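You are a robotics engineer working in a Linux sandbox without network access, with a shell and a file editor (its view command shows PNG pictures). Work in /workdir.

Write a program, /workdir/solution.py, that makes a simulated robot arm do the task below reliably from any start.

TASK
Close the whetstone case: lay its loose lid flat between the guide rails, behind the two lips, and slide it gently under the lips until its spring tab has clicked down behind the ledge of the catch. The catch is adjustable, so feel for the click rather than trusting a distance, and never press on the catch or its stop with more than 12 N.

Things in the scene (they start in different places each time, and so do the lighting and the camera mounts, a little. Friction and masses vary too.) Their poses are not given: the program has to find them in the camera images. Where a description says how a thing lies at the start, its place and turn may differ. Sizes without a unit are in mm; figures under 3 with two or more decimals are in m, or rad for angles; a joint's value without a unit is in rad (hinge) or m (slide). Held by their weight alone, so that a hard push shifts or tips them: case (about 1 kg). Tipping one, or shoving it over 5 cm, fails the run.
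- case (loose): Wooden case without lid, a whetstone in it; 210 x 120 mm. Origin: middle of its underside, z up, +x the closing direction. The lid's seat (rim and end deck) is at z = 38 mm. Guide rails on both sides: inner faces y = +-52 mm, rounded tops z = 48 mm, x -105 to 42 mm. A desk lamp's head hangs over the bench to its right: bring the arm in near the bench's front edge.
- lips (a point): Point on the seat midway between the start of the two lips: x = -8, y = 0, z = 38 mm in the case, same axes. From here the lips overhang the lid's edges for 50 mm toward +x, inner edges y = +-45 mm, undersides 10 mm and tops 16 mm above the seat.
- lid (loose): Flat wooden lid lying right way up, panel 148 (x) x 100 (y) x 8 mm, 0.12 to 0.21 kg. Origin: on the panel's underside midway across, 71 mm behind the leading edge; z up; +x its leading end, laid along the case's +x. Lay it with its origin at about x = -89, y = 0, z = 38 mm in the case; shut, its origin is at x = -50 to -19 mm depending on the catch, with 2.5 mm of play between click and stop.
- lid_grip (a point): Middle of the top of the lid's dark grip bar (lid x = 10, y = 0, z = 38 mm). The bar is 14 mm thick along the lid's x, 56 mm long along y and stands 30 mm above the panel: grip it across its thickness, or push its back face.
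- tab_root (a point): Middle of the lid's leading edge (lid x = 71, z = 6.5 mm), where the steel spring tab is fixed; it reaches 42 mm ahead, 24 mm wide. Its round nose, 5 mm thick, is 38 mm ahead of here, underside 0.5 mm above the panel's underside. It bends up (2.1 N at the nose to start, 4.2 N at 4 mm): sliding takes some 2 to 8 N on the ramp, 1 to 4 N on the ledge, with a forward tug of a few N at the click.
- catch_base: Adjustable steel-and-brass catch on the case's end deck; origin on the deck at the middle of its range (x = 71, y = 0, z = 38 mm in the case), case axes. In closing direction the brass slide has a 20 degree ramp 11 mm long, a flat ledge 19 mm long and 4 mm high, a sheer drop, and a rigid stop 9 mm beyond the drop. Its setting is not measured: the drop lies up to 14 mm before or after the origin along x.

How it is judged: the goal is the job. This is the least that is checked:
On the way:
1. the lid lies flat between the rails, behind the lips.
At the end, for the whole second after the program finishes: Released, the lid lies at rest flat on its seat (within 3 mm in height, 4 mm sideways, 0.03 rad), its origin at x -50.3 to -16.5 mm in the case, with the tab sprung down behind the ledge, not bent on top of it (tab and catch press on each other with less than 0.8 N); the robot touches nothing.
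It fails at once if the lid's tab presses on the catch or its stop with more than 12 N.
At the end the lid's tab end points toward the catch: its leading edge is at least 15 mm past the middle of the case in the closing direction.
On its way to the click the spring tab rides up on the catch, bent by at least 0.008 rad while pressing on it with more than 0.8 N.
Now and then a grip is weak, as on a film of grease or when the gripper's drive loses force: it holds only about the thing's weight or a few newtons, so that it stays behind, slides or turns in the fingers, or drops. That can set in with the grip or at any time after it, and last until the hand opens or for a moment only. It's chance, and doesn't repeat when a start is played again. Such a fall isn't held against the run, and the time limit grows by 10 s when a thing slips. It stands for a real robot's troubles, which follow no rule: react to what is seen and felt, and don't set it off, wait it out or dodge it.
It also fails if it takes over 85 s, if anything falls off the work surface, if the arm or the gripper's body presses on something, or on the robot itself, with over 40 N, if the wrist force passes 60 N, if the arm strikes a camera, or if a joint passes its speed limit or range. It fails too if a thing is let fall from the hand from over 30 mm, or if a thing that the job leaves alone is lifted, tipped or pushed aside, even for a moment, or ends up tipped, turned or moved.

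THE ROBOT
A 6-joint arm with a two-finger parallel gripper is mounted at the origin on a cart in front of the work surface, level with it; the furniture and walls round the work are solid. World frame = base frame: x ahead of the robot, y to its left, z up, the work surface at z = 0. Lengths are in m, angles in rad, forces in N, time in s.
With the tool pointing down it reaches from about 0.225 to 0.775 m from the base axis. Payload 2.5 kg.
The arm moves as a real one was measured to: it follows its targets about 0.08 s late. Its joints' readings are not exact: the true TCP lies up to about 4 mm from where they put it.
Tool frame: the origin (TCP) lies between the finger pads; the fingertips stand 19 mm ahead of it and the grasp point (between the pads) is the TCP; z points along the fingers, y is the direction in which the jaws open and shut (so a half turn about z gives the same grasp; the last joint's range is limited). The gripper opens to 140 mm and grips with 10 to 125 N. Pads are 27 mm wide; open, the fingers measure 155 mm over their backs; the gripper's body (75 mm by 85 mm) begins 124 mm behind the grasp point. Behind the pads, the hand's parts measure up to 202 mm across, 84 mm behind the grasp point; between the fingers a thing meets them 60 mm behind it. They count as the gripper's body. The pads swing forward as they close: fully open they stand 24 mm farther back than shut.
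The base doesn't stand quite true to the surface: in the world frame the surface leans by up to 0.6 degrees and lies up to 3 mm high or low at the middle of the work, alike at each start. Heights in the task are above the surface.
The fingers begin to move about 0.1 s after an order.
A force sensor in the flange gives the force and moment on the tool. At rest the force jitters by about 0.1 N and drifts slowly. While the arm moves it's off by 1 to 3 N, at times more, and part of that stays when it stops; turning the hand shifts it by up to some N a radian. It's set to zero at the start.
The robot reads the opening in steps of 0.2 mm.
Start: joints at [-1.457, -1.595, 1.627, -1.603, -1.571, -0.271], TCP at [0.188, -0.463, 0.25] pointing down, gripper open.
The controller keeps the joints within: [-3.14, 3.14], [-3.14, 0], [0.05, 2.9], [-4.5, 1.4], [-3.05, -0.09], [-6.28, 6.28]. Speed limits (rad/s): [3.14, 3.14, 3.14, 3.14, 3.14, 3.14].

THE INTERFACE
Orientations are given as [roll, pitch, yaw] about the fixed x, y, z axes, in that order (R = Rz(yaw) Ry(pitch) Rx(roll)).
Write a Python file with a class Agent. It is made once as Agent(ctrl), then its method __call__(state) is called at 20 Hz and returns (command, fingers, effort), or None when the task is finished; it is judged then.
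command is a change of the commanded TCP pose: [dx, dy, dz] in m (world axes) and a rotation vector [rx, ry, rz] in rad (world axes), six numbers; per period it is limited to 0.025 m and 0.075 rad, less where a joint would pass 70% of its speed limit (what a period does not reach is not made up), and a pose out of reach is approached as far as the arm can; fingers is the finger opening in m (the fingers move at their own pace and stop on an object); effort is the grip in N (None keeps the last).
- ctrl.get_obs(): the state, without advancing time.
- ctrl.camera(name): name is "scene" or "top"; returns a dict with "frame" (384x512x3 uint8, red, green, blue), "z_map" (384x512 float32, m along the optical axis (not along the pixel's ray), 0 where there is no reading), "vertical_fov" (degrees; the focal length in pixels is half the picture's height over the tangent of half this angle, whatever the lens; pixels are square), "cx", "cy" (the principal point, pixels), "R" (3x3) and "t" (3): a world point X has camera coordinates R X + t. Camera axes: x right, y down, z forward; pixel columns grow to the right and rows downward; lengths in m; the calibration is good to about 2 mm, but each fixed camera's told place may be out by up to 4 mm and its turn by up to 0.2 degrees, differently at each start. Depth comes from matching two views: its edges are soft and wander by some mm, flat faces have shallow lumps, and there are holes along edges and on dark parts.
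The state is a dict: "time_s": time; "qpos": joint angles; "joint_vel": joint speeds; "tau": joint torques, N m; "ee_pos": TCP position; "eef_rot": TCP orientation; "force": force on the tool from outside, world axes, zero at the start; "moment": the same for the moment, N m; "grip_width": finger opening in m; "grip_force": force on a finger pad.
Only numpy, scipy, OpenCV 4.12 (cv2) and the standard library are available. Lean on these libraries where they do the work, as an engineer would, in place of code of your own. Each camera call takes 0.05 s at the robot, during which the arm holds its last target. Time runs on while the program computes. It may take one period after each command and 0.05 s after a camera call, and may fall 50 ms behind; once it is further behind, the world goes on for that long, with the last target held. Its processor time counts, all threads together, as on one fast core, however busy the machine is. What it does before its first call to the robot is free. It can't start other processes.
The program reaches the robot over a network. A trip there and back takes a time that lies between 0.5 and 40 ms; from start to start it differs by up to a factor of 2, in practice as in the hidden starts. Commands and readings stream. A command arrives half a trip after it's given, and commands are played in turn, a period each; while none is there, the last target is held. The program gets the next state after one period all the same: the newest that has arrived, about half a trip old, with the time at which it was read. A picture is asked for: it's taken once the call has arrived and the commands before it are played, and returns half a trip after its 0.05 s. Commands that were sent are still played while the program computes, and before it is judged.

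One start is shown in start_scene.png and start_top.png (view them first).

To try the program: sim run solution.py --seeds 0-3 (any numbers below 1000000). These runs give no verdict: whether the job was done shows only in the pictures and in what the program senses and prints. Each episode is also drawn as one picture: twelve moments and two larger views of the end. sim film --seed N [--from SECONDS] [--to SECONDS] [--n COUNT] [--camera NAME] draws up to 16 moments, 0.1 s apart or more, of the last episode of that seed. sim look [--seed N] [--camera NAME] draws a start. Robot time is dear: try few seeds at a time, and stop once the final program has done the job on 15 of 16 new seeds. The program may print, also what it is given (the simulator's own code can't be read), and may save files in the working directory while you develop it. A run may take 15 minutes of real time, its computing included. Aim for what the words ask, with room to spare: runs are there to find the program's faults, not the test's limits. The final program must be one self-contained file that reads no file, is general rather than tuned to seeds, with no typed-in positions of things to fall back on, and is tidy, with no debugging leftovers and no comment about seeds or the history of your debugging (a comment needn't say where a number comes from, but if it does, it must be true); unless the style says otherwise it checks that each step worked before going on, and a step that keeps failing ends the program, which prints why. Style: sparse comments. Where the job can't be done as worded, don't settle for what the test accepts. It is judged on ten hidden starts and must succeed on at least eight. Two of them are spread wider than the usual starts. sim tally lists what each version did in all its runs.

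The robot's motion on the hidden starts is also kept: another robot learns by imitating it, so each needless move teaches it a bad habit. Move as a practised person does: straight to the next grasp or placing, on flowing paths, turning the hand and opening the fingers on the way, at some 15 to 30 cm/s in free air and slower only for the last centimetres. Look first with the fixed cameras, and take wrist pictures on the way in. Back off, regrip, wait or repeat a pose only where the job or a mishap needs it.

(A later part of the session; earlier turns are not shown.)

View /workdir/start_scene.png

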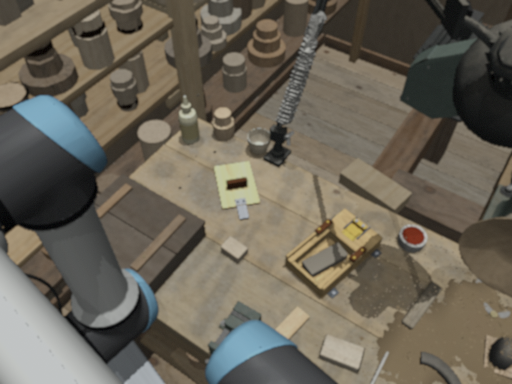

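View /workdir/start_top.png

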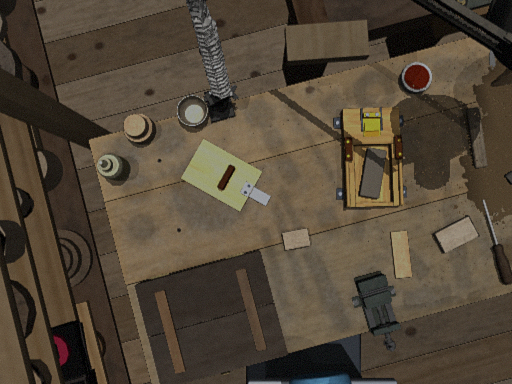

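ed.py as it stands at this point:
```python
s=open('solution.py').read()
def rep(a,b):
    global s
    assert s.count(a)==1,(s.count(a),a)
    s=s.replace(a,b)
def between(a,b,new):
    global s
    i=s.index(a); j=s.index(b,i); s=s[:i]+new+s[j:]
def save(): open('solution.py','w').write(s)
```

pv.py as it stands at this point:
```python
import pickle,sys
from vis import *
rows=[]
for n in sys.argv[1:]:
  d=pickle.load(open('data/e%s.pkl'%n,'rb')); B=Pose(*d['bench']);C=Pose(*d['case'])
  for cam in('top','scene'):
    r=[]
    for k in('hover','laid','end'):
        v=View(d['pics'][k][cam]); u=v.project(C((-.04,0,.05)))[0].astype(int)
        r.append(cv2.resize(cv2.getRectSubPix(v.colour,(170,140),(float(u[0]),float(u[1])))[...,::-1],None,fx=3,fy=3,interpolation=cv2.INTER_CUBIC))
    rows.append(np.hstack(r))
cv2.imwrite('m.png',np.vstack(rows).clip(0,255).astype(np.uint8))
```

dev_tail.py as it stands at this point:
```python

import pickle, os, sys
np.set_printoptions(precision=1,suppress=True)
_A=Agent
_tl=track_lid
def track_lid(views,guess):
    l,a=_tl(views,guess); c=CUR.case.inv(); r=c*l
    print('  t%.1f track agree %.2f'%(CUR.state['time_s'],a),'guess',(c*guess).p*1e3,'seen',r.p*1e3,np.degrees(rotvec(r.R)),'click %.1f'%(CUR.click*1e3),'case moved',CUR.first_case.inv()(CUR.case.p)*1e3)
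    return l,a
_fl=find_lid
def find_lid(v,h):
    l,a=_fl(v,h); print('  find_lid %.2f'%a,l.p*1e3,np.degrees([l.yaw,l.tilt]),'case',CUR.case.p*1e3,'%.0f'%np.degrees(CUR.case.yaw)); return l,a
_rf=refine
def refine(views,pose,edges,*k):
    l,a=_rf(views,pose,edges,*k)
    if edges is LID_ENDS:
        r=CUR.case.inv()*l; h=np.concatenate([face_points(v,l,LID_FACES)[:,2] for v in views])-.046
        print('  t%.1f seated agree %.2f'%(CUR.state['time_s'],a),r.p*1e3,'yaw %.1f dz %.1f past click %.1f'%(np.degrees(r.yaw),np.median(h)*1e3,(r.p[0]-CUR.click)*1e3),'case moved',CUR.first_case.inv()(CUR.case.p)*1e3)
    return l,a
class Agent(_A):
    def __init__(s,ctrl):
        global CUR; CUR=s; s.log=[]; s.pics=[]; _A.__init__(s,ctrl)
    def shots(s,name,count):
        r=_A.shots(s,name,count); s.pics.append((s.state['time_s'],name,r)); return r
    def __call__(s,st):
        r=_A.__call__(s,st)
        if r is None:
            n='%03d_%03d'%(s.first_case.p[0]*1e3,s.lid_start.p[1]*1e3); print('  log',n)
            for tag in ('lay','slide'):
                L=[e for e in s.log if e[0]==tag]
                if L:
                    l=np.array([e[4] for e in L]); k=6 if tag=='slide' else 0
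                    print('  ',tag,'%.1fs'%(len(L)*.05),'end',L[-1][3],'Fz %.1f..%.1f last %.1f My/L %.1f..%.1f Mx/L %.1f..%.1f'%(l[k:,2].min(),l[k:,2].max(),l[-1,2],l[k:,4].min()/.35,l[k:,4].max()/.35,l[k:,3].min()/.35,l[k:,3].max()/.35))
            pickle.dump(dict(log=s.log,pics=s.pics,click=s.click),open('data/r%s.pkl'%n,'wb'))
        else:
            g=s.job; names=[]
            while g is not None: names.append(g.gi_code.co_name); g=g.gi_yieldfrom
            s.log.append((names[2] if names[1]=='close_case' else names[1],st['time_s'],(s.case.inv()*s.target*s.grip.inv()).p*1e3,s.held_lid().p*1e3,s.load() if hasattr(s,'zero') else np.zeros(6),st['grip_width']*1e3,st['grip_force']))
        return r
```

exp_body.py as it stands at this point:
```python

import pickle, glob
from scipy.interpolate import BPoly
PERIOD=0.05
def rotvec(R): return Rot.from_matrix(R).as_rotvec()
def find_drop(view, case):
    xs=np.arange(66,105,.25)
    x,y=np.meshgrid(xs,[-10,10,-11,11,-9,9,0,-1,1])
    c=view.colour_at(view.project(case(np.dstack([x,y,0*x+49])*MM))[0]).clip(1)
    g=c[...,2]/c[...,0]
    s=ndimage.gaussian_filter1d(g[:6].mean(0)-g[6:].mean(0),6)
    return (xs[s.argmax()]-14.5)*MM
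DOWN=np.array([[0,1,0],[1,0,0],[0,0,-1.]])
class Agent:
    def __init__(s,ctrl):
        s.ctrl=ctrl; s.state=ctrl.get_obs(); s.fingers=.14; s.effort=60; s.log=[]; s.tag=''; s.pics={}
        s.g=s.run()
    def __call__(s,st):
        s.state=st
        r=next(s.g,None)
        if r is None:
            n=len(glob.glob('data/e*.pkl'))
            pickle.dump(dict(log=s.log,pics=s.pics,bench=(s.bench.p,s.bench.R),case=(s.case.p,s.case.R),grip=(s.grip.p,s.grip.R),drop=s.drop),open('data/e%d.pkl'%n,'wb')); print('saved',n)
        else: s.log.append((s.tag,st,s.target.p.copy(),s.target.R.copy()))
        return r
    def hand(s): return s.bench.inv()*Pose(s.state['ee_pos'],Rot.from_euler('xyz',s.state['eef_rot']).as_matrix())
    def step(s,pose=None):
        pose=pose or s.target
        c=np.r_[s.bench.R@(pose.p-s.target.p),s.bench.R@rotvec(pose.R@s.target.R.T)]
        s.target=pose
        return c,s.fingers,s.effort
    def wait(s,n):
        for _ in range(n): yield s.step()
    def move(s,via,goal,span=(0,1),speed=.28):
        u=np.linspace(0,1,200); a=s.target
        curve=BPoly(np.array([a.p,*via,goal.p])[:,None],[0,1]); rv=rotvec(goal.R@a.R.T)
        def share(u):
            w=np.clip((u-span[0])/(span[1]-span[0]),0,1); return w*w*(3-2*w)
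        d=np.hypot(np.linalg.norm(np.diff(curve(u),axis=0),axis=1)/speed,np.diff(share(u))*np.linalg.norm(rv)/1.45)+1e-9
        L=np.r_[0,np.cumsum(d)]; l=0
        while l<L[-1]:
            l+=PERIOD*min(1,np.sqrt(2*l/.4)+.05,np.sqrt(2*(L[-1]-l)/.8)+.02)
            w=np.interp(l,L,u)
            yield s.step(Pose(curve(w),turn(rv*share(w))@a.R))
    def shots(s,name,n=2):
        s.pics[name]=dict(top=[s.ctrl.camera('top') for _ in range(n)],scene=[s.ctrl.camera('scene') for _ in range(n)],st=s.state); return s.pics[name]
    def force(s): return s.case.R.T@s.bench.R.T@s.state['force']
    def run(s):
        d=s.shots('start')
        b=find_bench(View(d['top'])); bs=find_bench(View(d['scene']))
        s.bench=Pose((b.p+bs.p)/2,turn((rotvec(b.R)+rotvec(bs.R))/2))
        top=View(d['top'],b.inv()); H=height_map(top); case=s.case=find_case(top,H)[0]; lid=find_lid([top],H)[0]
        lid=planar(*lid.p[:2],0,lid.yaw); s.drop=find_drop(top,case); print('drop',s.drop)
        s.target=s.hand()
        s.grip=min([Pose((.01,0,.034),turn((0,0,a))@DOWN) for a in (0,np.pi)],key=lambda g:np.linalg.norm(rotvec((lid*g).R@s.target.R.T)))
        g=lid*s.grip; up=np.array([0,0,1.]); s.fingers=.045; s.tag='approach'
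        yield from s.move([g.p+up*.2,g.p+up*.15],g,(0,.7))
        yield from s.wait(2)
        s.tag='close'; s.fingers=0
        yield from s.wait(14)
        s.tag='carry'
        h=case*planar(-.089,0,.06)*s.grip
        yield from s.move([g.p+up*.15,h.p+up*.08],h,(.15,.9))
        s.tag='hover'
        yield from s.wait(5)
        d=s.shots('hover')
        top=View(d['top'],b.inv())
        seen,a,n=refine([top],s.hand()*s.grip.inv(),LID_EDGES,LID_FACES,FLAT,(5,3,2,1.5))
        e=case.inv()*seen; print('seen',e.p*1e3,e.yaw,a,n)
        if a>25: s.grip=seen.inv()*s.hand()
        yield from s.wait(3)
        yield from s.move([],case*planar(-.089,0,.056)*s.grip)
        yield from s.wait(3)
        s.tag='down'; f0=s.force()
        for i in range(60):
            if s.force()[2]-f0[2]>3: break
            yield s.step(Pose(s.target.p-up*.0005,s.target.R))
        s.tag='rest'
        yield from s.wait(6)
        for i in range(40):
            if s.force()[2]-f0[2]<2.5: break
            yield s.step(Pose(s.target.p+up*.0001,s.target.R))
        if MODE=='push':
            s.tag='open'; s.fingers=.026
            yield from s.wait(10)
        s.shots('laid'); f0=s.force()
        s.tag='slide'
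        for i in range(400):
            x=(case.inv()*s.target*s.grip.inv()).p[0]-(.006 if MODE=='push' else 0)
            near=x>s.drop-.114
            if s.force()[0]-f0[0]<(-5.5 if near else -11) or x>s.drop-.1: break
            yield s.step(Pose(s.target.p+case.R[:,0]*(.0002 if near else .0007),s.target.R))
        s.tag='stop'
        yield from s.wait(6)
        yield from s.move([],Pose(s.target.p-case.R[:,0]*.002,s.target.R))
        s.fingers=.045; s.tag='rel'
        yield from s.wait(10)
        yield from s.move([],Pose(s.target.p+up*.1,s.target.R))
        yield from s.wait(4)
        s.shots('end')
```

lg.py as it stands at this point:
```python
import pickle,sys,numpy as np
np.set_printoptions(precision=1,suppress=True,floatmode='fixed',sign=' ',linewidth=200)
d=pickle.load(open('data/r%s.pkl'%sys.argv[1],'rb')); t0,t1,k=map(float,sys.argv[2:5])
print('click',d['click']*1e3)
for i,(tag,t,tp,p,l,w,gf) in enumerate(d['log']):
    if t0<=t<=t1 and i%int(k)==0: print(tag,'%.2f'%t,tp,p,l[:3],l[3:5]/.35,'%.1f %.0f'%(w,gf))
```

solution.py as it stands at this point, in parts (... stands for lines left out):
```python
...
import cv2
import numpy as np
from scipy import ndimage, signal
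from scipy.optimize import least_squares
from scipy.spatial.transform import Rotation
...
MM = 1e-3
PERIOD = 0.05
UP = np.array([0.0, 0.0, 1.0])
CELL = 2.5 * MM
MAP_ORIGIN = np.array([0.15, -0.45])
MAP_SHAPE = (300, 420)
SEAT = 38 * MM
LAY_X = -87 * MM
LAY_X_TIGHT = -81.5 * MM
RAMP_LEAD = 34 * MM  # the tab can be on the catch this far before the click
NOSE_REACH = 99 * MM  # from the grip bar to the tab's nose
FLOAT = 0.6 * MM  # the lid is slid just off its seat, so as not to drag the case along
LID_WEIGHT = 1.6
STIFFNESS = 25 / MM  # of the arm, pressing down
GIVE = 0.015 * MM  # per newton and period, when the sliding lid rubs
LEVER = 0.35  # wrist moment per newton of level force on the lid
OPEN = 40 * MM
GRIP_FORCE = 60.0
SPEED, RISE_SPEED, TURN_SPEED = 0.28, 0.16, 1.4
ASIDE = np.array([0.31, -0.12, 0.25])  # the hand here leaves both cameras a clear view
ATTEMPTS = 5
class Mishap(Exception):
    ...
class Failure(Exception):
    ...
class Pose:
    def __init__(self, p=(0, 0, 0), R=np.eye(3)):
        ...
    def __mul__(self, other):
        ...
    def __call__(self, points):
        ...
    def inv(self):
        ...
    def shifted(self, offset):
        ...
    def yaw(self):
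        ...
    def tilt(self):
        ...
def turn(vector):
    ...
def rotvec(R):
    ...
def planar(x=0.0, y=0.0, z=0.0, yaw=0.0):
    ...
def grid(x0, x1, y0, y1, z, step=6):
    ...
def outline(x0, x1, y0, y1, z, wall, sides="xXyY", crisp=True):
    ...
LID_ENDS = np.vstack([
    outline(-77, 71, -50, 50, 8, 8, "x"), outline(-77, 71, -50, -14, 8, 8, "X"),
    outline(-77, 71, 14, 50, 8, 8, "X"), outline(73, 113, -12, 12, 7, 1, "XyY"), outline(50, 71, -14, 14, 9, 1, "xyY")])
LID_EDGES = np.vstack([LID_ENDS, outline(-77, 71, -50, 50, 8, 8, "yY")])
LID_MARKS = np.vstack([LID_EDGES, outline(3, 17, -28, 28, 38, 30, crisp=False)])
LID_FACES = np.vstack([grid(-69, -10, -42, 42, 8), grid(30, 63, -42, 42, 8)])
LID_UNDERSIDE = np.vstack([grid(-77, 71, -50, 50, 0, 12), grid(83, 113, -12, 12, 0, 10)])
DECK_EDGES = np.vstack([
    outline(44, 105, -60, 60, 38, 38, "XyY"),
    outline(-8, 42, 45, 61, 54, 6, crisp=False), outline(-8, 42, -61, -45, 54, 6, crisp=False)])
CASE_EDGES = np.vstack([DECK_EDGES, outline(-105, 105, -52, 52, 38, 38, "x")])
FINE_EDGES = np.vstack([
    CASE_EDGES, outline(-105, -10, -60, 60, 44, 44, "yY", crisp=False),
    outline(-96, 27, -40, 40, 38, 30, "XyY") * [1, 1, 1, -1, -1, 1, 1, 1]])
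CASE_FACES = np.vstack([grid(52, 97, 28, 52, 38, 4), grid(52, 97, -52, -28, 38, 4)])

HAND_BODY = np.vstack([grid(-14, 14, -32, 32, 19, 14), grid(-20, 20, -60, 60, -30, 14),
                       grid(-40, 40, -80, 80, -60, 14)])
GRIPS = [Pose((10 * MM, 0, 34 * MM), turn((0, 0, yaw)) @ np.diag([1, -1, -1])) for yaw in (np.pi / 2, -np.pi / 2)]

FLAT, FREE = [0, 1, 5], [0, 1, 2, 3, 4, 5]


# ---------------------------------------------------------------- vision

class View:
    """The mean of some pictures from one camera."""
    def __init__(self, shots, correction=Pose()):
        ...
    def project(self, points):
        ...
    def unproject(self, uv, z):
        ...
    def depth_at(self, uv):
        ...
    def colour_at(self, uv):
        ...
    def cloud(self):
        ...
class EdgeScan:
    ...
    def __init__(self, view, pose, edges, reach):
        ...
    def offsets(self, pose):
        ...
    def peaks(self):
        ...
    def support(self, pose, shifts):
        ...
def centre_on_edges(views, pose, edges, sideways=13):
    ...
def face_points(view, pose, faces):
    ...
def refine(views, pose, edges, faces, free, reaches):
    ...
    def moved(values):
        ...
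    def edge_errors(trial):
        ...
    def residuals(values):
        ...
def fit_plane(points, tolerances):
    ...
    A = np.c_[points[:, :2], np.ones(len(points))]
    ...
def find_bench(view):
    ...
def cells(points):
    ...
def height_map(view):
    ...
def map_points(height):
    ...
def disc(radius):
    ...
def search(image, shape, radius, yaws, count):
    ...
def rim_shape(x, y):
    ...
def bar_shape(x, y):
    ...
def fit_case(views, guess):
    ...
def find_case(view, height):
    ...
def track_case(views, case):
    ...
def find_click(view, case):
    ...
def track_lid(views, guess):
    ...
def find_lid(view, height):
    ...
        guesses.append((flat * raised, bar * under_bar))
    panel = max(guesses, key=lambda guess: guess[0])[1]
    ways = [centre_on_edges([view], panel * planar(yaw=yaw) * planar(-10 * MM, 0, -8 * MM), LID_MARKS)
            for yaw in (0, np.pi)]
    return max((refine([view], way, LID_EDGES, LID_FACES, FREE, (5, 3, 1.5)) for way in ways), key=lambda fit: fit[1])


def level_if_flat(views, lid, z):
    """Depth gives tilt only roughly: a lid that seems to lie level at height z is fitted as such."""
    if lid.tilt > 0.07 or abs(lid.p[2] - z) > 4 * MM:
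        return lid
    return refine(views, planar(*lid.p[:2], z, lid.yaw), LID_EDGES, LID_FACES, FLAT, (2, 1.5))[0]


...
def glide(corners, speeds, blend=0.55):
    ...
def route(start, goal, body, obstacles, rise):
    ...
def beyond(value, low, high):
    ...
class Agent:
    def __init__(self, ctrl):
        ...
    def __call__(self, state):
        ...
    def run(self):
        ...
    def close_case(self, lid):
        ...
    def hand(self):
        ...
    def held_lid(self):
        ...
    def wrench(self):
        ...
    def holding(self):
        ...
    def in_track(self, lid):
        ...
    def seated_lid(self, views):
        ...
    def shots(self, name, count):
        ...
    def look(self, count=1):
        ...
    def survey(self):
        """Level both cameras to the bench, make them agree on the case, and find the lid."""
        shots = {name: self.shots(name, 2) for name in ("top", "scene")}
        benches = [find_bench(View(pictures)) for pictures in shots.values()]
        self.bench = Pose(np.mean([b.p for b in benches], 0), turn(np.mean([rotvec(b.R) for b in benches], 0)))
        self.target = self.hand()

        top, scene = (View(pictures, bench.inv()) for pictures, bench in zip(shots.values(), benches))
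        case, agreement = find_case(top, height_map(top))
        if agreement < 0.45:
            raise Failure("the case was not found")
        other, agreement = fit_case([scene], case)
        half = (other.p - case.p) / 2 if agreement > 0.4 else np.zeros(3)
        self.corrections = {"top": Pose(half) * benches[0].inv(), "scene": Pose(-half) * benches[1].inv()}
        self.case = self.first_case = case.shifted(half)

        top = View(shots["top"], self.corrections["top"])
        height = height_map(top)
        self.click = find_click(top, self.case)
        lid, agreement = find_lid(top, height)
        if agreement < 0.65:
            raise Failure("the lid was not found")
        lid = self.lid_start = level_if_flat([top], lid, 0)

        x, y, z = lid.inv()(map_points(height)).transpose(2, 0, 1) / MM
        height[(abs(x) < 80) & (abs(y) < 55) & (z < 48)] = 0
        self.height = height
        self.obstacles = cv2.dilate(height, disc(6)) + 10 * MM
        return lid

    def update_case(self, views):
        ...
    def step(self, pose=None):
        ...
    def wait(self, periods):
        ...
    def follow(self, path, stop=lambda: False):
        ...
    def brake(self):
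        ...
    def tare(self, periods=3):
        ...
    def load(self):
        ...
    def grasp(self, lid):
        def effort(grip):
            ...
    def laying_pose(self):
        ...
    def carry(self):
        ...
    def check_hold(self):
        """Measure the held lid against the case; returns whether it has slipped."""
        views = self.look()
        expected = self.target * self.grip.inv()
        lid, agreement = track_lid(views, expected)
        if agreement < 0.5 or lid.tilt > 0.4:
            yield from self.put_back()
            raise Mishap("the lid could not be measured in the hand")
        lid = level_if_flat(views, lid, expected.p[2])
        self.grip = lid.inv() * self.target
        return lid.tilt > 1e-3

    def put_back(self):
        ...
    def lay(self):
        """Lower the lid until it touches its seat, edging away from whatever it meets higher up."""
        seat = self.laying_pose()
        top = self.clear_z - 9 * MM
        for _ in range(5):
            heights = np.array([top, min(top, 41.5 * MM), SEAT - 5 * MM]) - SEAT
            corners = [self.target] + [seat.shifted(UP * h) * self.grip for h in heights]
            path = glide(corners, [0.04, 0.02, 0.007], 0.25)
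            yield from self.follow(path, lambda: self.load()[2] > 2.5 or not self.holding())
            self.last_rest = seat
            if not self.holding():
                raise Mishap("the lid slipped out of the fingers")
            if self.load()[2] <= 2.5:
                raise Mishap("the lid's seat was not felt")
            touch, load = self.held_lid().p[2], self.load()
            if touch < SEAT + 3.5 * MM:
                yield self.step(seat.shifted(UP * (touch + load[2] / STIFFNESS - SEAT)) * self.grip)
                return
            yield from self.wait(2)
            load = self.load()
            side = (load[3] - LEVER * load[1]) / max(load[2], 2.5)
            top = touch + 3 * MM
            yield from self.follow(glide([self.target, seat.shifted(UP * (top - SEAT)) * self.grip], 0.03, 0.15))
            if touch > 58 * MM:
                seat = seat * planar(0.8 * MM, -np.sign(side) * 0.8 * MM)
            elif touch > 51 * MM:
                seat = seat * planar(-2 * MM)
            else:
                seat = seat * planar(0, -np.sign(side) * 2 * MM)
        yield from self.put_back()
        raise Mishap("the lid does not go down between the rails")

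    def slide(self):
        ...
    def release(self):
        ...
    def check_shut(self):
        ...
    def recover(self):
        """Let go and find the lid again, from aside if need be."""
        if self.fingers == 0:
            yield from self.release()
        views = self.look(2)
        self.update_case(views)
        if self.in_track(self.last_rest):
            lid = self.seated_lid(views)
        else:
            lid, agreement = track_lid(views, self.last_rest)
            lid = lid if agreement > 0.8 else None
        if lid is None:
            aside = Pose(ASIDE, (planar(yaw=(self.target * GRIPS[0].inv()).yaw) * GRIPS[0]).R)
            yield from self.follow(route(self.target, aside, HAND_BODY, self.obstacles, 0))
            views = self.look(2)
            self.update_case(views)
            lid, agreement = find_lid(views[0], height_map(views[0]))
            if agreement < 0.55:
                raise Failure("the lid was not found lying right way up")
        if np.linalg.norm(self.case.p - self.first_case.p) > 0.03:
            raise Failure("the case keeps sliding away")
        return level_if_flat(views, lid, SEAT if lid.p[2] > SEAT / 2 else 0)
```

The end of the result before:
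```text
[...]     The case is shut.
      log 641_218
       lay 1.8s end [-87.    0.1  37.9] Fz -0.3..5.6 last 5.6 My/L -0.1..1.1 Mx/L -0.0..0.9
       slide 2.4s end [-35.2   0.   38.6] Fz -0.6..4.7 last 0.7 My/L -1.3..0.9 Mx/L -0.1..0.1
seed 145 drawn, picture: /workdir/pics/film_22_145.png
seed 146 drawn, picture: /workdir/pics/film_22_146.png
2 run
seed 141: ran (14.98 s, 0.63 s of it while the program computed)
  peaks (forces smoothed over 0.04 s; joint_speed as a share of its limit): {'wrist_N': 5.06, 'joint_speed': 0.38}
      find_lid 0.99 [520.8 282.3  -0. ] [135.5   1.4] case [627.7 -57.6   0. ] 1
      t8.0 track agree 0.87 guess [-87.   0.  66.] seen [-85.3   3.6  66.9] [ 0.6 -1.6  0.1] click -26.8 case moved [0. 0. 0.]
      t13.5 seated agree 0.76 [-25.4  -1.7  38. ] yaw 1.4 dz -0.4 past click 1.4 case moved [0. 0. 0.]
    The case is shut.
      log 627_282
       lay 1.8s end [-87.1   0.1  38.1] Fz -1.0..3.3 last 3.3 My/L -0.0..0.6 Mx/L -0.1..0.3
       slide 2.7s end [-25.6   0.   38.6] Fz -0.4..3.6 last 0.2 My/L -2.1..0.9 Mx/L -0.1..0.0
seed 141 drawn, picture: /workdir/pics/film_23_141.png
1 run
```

```bash
cd /workdir; python3 - <<'E'
from ed import *
between("def level_if_flat","# -----",'''def fit_level(views, lid, z, free=FLAT):
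    return refine(views, planar(*lid.p[:2], z, lid.yaw), LID_EDGES, LID_FACES, free, (2, 1.5))[0]


def at_rest(views, lid):
    """Depth gives tilt only roughly: a lid seen about flat on the bench or on its seat is fitted as such."""
    for z in (0, SEAT):
        if abs(lid.p[2] - z) < 3 * MM and lid.tilt < 0.12:
            return fit_level(views, lid, z)
    return lid


''')
rep("level_if_flat([top], lid, 0)","at_rest([top], lid)")
rep("level_if_flat(views, lid, SEAT if lid.p[2] > SEAT / 2 else 0)","at_rest(views, lid)")
rep('''        lid = level_if_flat(views, lid, expected.p[2])
        self.grip = lid.inv() * self.target
        return lid.tilt > 1e-3
''','''        slipped = lid.tilt > 0.08 or lid.p[2] < expected.p[2] - 4 * MM
        if not slipped:
            lid = fit_level(views, lid, lid.p[2], UPRIGHT)
        self.grip = lid.inv() * self.target
        return slipped
''')
rep("FLAT, FREE = [0, 1, 5], [0, 1, 2, 3, 4, 5]","FLAT, UPRIGHT, FREE = [0, 1, 5], [0, 1, 2, 5], [0, 1, 2, 3, 4, 5]  # of x, y, z, roll, pitch, yaw")
rep("min(top, 41.5 * MM)","min(top, 42 * MM)")
rep("touch < SEAT + 3.5 * MM","touch < SEAT + 4 * MM")
save()
s=open('dev_tail.py').read()
s=s.replace("    def shots(s,","""    def run(s):
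        yield from _A.run(s)
        if VERIFY: yield from s.verify()
    def verify(s):
        s.fingers=OPEN
        yield from s.follow(route(s.target,Pose(ASIDE,s.target.R),HAND_BODY,s.obstacles,0))
        v=s.look(2)[0]; H=height_map(v); c,a=track_case([v],s.case); l,b=_fl(v,H); l=at_rest([v],l); r=c.inv()*l
        print('  VERIFY %.2f %.2f'%(a,b),r.p*1e3,np.degrees(rotvec(r.R)),'past click %.1f'%((r.p[0]-s.click)*1e3),'case moved',s.first_case.inv()(c.p)*1e3)
    def shots(s,""")
s=s.replace("            s.log.append((names[2] if names[1]=='close_case' else names[1],","""            names=[n for n in names if n not in('run','close_case')]
            if FAULT and names[0]==FAULT[0]:
                s.count=getattr(s,'count',0)+1
                if FAULT[1]<=s.count<FAULT[1]+FAULT[2]: r=(r[0],FAULT[3],r[2])
            s.log.append((names[0],""")
open('dev_tail.py','w').write(s)
E
cat > dev.sh <<'E'
(cat solution.py; echo "FAULT=${2:-None}; VERIFY=${3:-1}"; cat dev_tail.py) > dev.py; sim run dev.py --seeds $1 | grep -v -e 'printed:'
E
bash dev.sh 200-200 "('carry',1,8,.02)";bash dev.sh 201-201 "('carry',24,5,.02)"; bash dev.sh 202-202 "('carry',36,5,.02)"; bash dev.sh 203-203 "('carry',20,1,.0145)"
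```

```text
seed 200: ran (24.58 s, 0.83 s of it while the program computed)
  peaks (forces smoothed over 0.04 s; joint_speed as a share of its limit): {'wrist_N': 6.57, 'joint_speed': 0.27}
      find_lid 0.97 [547.6 213.6  -0.7] [53.4  1.3] case [621.2 -55.2   0. ] 3
    5.8 s: the lid slipped out of the fingers
      t6.8 track agree 0.71 guess [-62.  271.8   0. ] seen [-62.3 273.1   0.6] [ 0.4  0.4 51. ] click -24.0 case moved [0. 0. 0.]
      find_lid 0.97 [548.  214.1  -0.5] [53.5  1.5] case [621.2 -55.2   0. ] 3
      t14.9 track agree 0.83 guess [-87.   0.  66.] seen [-85.3  -0.5  68.5] [ 0.2 -1.9  0.4] click -24.0 case moved [0. 0. 0.]
      t20.4 seated agree 0.71 [-22.4  -0.7  38. ] yaw 0.5 dz 0.3 past click 1.6 case moved [0. 0. 0.]
    The case is shut.
      VERIFY 0.83 0.77 [-22.3  -0.6  38. ] [0.  0.  0.3] past click 1.7 case moved [-0.7 -0.   0. ]
      log 621_213
       lay 1.7s end [-87.1   0.1  39.4] Fz -1.2..3.8 last 3.8 My/L -0.1..0.6 Mx/L -0.0..0.5
       slide 2.7s end [-23.1   0.   39.9] Fz -1.2..3.6 last -0.3 My/L -2.2..0.8 Mx/L -0.1..0.0
seed 200 drawn, picture: /workdir/pics/film_24_200.png
1 run
seed 201: ran (24.44 s, 0.89 s of it while the program computed)
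  peaks (forces smoothed over 0.04 s; joint_speed as a share of its limit): {'wrist_N': 10.5, 'joint_speed': 0.55}
      find_lid 0.99 [496.4 300.5  -0.1] [-80.2   1.5] case [619.5 -63.8   0. ] 7
    7.1 s: the lid slipped out of the fingers
      t8.1 track agree 0.05 guess [-80.4 376.1   0. ] seen [-60.5 372.1  -6.8] [ -0.7  -0.3 -91.3] click -49.2 case moved [0. 0. 0.]
      find_lid 0.99 [511.9 151.6  -0.4] [-47.    1.6] case [619.5 -63.8   0. ] 7
      t15.5 track agree 0.80 guess [-87.   0.  66.] seen [-84.2  -1.9  67.2] [ 0.6 -1.6  0.2] click -49.2 case moved [0. 0. 0.]
      t20.4 seated agree 0.77 [-47.6   0.2  38. ] yaw 0.0 dz 0.3 past click 1.6 case moved [0. 0. 0.]
    The case is shut.
      VERIFY 0.90 0.90 [-47.3  -0.6  38. ] [0.  0.  0.1] past click 1.9 case moved [-0.5  0.1  0. ]
      log 619_300
       lay 1.7s end [-87.    0.   39.1] Fz -0.8..7.3 last 7.3 My/L -0.1..2.0 Mx/L -0.2..1.1
       slide 2.1s end [-47.8   0.1  39.8] Fz -0.7..3.0 last 0.1 My/L -1.9..0.9 Mx/L -0.1..0.0
seed 201 drawn, picture: /workdir/pics/film_25_201.png
1 run
seed 202: ran (17.19 s, 0.74 s of it while the program computed)
  peaks (forces smoothed over 0.04 s; joint_speed as a share of its limit): {'wrist_N': 4.82, 'joint_speed': 0.24}
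      find_lid 0.98 [563.2 157.6   0.1] [11.4  0.4] case [618.8 -25.8   0. ] -7
      t6.7 track agree 0.58 guess [-87.   0.  66.] seen [-84.4   2.3  45.2] [13.1 -1.4 -0.7] click -39.8 case moved [0. 0. 0.]
    7.1 s: the lid slipped out of the fingers
      t8.1 seated agree 0.87 [-83.8   0.5  38. ] yaw 0.7 dz 0.2 past click -44.0 case moved [0. 0. 0.]
      t9.8 seated agree 0.78 [-80.2  -0.6  38. ] yaw 1.5 dz -0.0 past click -40.5 case moved [0. 0. 0.]
      t13.1 seated agree 0.75 [-38.5   1.5  38. ] yaw 0.0 dz -0.8 past click 1.3 case moved [0. 0. 0.]
    The case is shut.
      VERIFY 0.91 0.86 [-38.   -0.4  38. ] [0. 0. 1.] past click 1.7 case moved [-0.3  0.1  0. ]
      log 618_157
       lay 0.2s end [-84.7   1.8  45.7] Fz 0.2..2.0 last 1.5 My/L -0.1..0.1 Mx/L -0.3..0.0
       slide 2.2s end [-37.7  -0.6  38.5] Fz 0.1..6.2 last 0.9 My/L -2.3..1.5 Mx/L -0.1..0.1
seed 202 drawn, picture: /workdir/pics/film_26_202.png
1 run
seed 203: ran (21.2 s, 0.88 s of it while the program computed)
  peaks (forces smoothed over 0.04 s; joint_speed as a share of its limit): {'wrist_N': 11.16, 'joint_speed': 0.52}
      find_lid 0.98 [566.9 198.9   0.2] [-177.2    1.7] case [610.  -87.1   0. ] -6
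      t8.3 track agree 0.85 guess [-87.  -0.  66.] seen [-82.4   5.9  63.5] [ 1.6 -1.2 -0.2] click -25.5 case moved [0. 0. 0.]
      t13.7 seated agree 0.45 [-25.4  -2.   38. ] yaw 1.2 dz -0.8 past click 0.1 case moved [0. 0. 0.]
    13.7 s: the lid does not look shut
      t13.7 seated agree 0.47 [-25.3  -2.2  38. ] yaw 1.3 dz -0.4 past click 0.2 case moved [0. 0. 0.]
      t15.5 seated agree 0.64 [-20.5   2.7  38. ] yaw -1.6 dz -0.7 past click 5.0 case moved [0. 0. 0.]
      t17.1 seated agree 0.52 [-25.1  -2.7  38. ] yaw 1.9 dz -0.3 past click 0.4 case moved [3.8 0.5 0. ]
    The case is shut.
      VERIFY 0.83 0.76 [-25.4  -1.2  38. ] [0.  0.  0.7] past click 0.1 case moved [3.7 0.1 0. ]
      log 610_198
       lay 1.7s end [-87.    0.1  38.9] Fz -0.6..6.0 last 6.0 My/L -0.1..1.3 Mx/L -0.1..0.9
       slide 3.0s end [-19.    2.7  38.3] Fz -1.0..5.3 last 0.5 My/L -1.1..3.9 Mx/L -0.4..0.1
seed 203 drawn, picture: /workdir/pics/film_27_203.png
1 run
```

```bash
cd /workdir; python3 lg.py 610_198 11.9 12.9 1;  python3 lg.py 610_198 15 16.6 1; cat > pv.py <<'E'
import pickle,sys
from solution import *
class C:
    def __init__(s,p): s.q=[x for _,_,r in p for x in r]
    def get_obs(s): return dict(eef_rot=[3.14,0,0],ee_pos=[0,0,0])
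    def camera(s,n): return s.q.pop(0)
d=pickle.load(open('data/r%s.pkl'%sys.argv[1],'rb')); a=Agent(C(d['pics'])); a.survey()
rows={'top':[],'scene':[]}
for t,n,r in d['pics']:
    v=View(r,a.corrections[n]); u=v.project(a.case((-.01,0,.05)))[0].astype(int)
    im=cv2.resize(cv2.getRectSubPix(v.colour,(120,130),(float(u[0]),float(u[1])))[...,::-1],None,fx=4,fy=4,interpolation=cv2.INTER_CUBIC)
    cv2.putText(im,'%.1f'%t,(5,20),0,.7,(0,255,255)); rows[n].append(im)
k=[int(x) for x in sys.argv[2:]]
cv2.imwrite('m.png',np.vstack([np.hstack([r[i] for i in k]) for r in rows.values()]).clip(0,255).astype(np.uint8))
E
python3 pv.py 610_198 0 1 2 -1
```

View /workdir/m.png

```text
click -25.500000000000004
slide 11.93 [-31.3   0.0  39.8] [-34.5  -0.1  39.9] [-1.4  0.9  3.1] [-0.4  0.9] 11.0 62
slide 11.98 [-30.5   0.0  39.8] [-33.3  -0.1  39.9] [-1.6  0.1  3.0] [-0.3  0.9] 11.0 62
slide 12.03 [-29.9   0.0  39.8] [-32.3  -0.1  39.9] [-1.6  0.7  3.3] [-0.3  0.9] 11.0 62
slide 12.08 [-29.4   0.0  39.8] [-31.5  -0.1  39.9] [-1.3  0.5  3.3] [-0.3  0.9] 11.0 62
slide 12.13 [-29.0   0.0  39.8] [-30.7  -0.1  39.9] [-1.2  0.4  3.2] [-0.3  0.9] 11.0 62
slide 12.18 [-28.5   0.0  39.8] [-30.1  -0.1  39.9] [-1.2  0.3  3.2] [-0.3  1.0] 11.0 62
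slide 12.23 [-28.1   0.0  39.8] [-29.6  -0.1  39.9] [-1.2  0.5  3.2] [-0.4  0.9] 11.0 62
slide 12.28 [-27.6   0.0  39.8] [-29.1  -0.1  39.9] [-1.3  0.6  3.2] [-0.4  0.8] 11.0 62
slide 12.33 [-27.2   0.0  39.8] [-28.6  -0.1  39.9] [-1.1  0.5  3.2] [-0.3  0.5] 11.0 62
slide 12.38 [-26.7   0.0  39.8] [-28.1  -0.1  39.9] [-0.7  0.3  3.2] [-0.4  0.1] 11.0 62
slide 12.43 [-26.3   0.0  39.8] [-27.6  -0.1  39.9] [ 0.2  0.2  2.6] [-0.3 -0.6] 11.0 62
slide 12.48 [-25.8   0.0  39.8] [-27.1  -0.1  39.9] [ 1.0  0.4  1.8] [-0.3 -1.0] 11.0 62
slide 12.53 [-25.4   0.0  39.8] [-26.6  -0.1  39.9] [ 1.0  0.2  1.3] [-0.3 -1.1] 11.0 62
slide 12.58 [-25.0   0.0  39.8] [-26.3  -0.0  39.8] [ 0.3  0.0  0.4] [-0.1 -0.4] 11.0 62
slide 12.63 [-25.0   0.0  39.8] [-26.0   0.0  39.7] [-0.2  0.5  0.4] [-0.1  0.2] 11.0 62
slide 12.68 [-25.0   0.0  39.8] [-25.6   0.0  39.7] [-0.2  0.5  0.6] [-0.1  0.2] 11.0 62
release 12.73 [-25.0   0.0  39.8] [-25.3   0.0  39.7] [-0.2  0.3  0.8] [-0.1  0.2] 11.0 62
release 12.78 [-25.0   0.0  39.8] [-25.2   0.0  39.7] [-0.4  0.2  1.2] [-0.0  0.2] 11.0 62
release 12.83 [-25.0   0.0  39.8] [-25.1   0.0  39.7] [-0.5  0.3  1.1] [-0.1  0.3] 11.0 62
release 12.88 [-25.0   0.0  39.8] [-25.1   0.0  39.7] [-0.1  0.3  0.5] [-0.0  0.1] 12.0 44
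click -25.500000000000004
grasp 15.03 [-25.6  -0.8  39.6] [-25.8  -0.8  51.1] [ 0.0  0.5  1.3] [-0.0  0.0] 40.0 0
grasp 15.08 [-25.6  -0.8  38.5] [-25.8  -0.8  46.3] [-0.9 -0.1  1.3] [ 0.0  0.0] 40.0 0
grasp 15.13 [-25.6  -0.8  38.1] [-25.8  -0.8  42.6] [-0.1  0.6  0.7] [ 0.0  0.0] 40.0 0
grasp 15.18 [-25.6  -0.8  38.0] [-25.8  -0.8  40.2] [-0.0  0.4  1.6] [ 0.0 -0.0] 40.0 0
grasp 15.23 [-25.6  -0.8  38.0] [-25.8  -0.8  38.8] [ 0.0  0.0  1.6] [ 0.0  0.0] 40.0 0
grasp 15.28 [-25.6  -0.8  38.0] [-25.8  -0.8  38.2] [-0.1  0.2  1.8] [-0.0 -0.0] 39.1 0
grasp 15.33 [-25.6  -0.8  38.0] [-25.7  -0.8  38.0] [ 0.0  0.5  1.8] [-0.0 -0.0] 28.1 0
grasp 15.38 [-25.6  -0.8  38.0] [-25.9  -0.8  37.9] [-20.1   0.4  18.9] [  0.1  19.1] 15.6 9
grasp 15.43 [-25.6  -0.8  38.0] [-25.6  -0.9  38.3] [ 0.5 -0.1  2.2] [-0.2  0.2] 11.3 60
slide 15.48 [-20.2   2.7  38.6] [-20.5   2.6  38.2] [-0.9  0.2  5.2] [-0.0  1.4] 11.3 60
slide 15.72 [-19.8   2.7  38.6] [-20.5   2.7  38.2] [-0.6  0.3  5.3] [-0.0  1.4] 11.3 60
slide 15.77 [-19.3   2.7  38.6] [-20.5   2.7  38.2] [-0.1 -0.1  1.4] [-0.3  0.6] 11.3 60
slide 15.82 [-18.9   2.7  38.6] [-20.4   2.7  38.3] [-0.9  0.5  0.8] [-0.1  1.5] 11.3 60
slide 15.87 [-18.4   2.7  38.6] [-20.3   2.7  38.3] [-3.9  0.3  1.4] [ 0.0  3.9] 11.3 60
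slide 15.92 [-18.0   2.7  38.6] [-20.0   2.8  38.3] [-3.8  0.5  1.3] [-0.0  3.4] 11.3 60
slide 15.97 [-20.7   2.7  38.6] [-19.5   2.8  38.3] [-3.3  0.6  1.3] [ 0.0  3.4] 11.3 60
slide 16.02 [-20.7   2.7  38.6] [-19.1   2.8  38.3] [-3.1  0.5  1.7] [-0.0  3.4] 11.3 60
slide 16.07 [-20.7   2.7  38.6] [-19.0   2.7  38.3] [ 0.9  0.7  0.5] [-0.1  0.1] 11.3 60
release 16.12 [-20.7   2.7  38.6] [-20.0   2.7  38.4] [ 0.5  0.9  1.3] [-0.0  0.3] 11.3 60
release 16.17 [-20.7   2.7  38.6] [-20.6   2.7  38.4] [ 0.2  0.6  0.5] [ 0.0  0.2] 11.3 60
release 16.22 [-20.7   2.7  38.6] [-20.8   2.8  38.5] [ 0.5  0.6  0.8] [-0.0  0.1] 11.3 60
release 16.27 [-20.7   2.7  38.6] [-20.8   2.7  38.5] [-0.1  0.6  0.9] [-0.0  0.1] 12.2 41
release 16.32 [-20.7   2.7  38.9] [-20.8   2.7  38.5] [ 0.1  1.0  2.4] [-0.0  0.0] 23.2 0
release 16.37 [-20.7   2.7  40.1] [-20.7   2.7  38.6] [ 0.4  1.1  2.5] [-0.0  0.0] 35.6 0
release 16.42 [-20.7   2.7  43.2] [-20.7   2.7  38.6] [ 0.3  0.9  2.3] [-0.0  0.0] 39.8 0
release 16.47 [-20.7   2.7  48.8] [-20.8   2.7  38.9] [ 0.5  1.0  1.8] [-0.1  0.0] 40.0 0
release 16.52 [-20.7   2.7  57.2] [-20.9   2.8  40.1] [ 0.1  0.7  1.4] [-0.0  0.0] 40.0 0
release 16.57 [-20.7   2.7  68.1] [-21.0   2.8  42.8] [ 0.3  0.8  0.7] [-0.0  0.1] 40.0 0
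```

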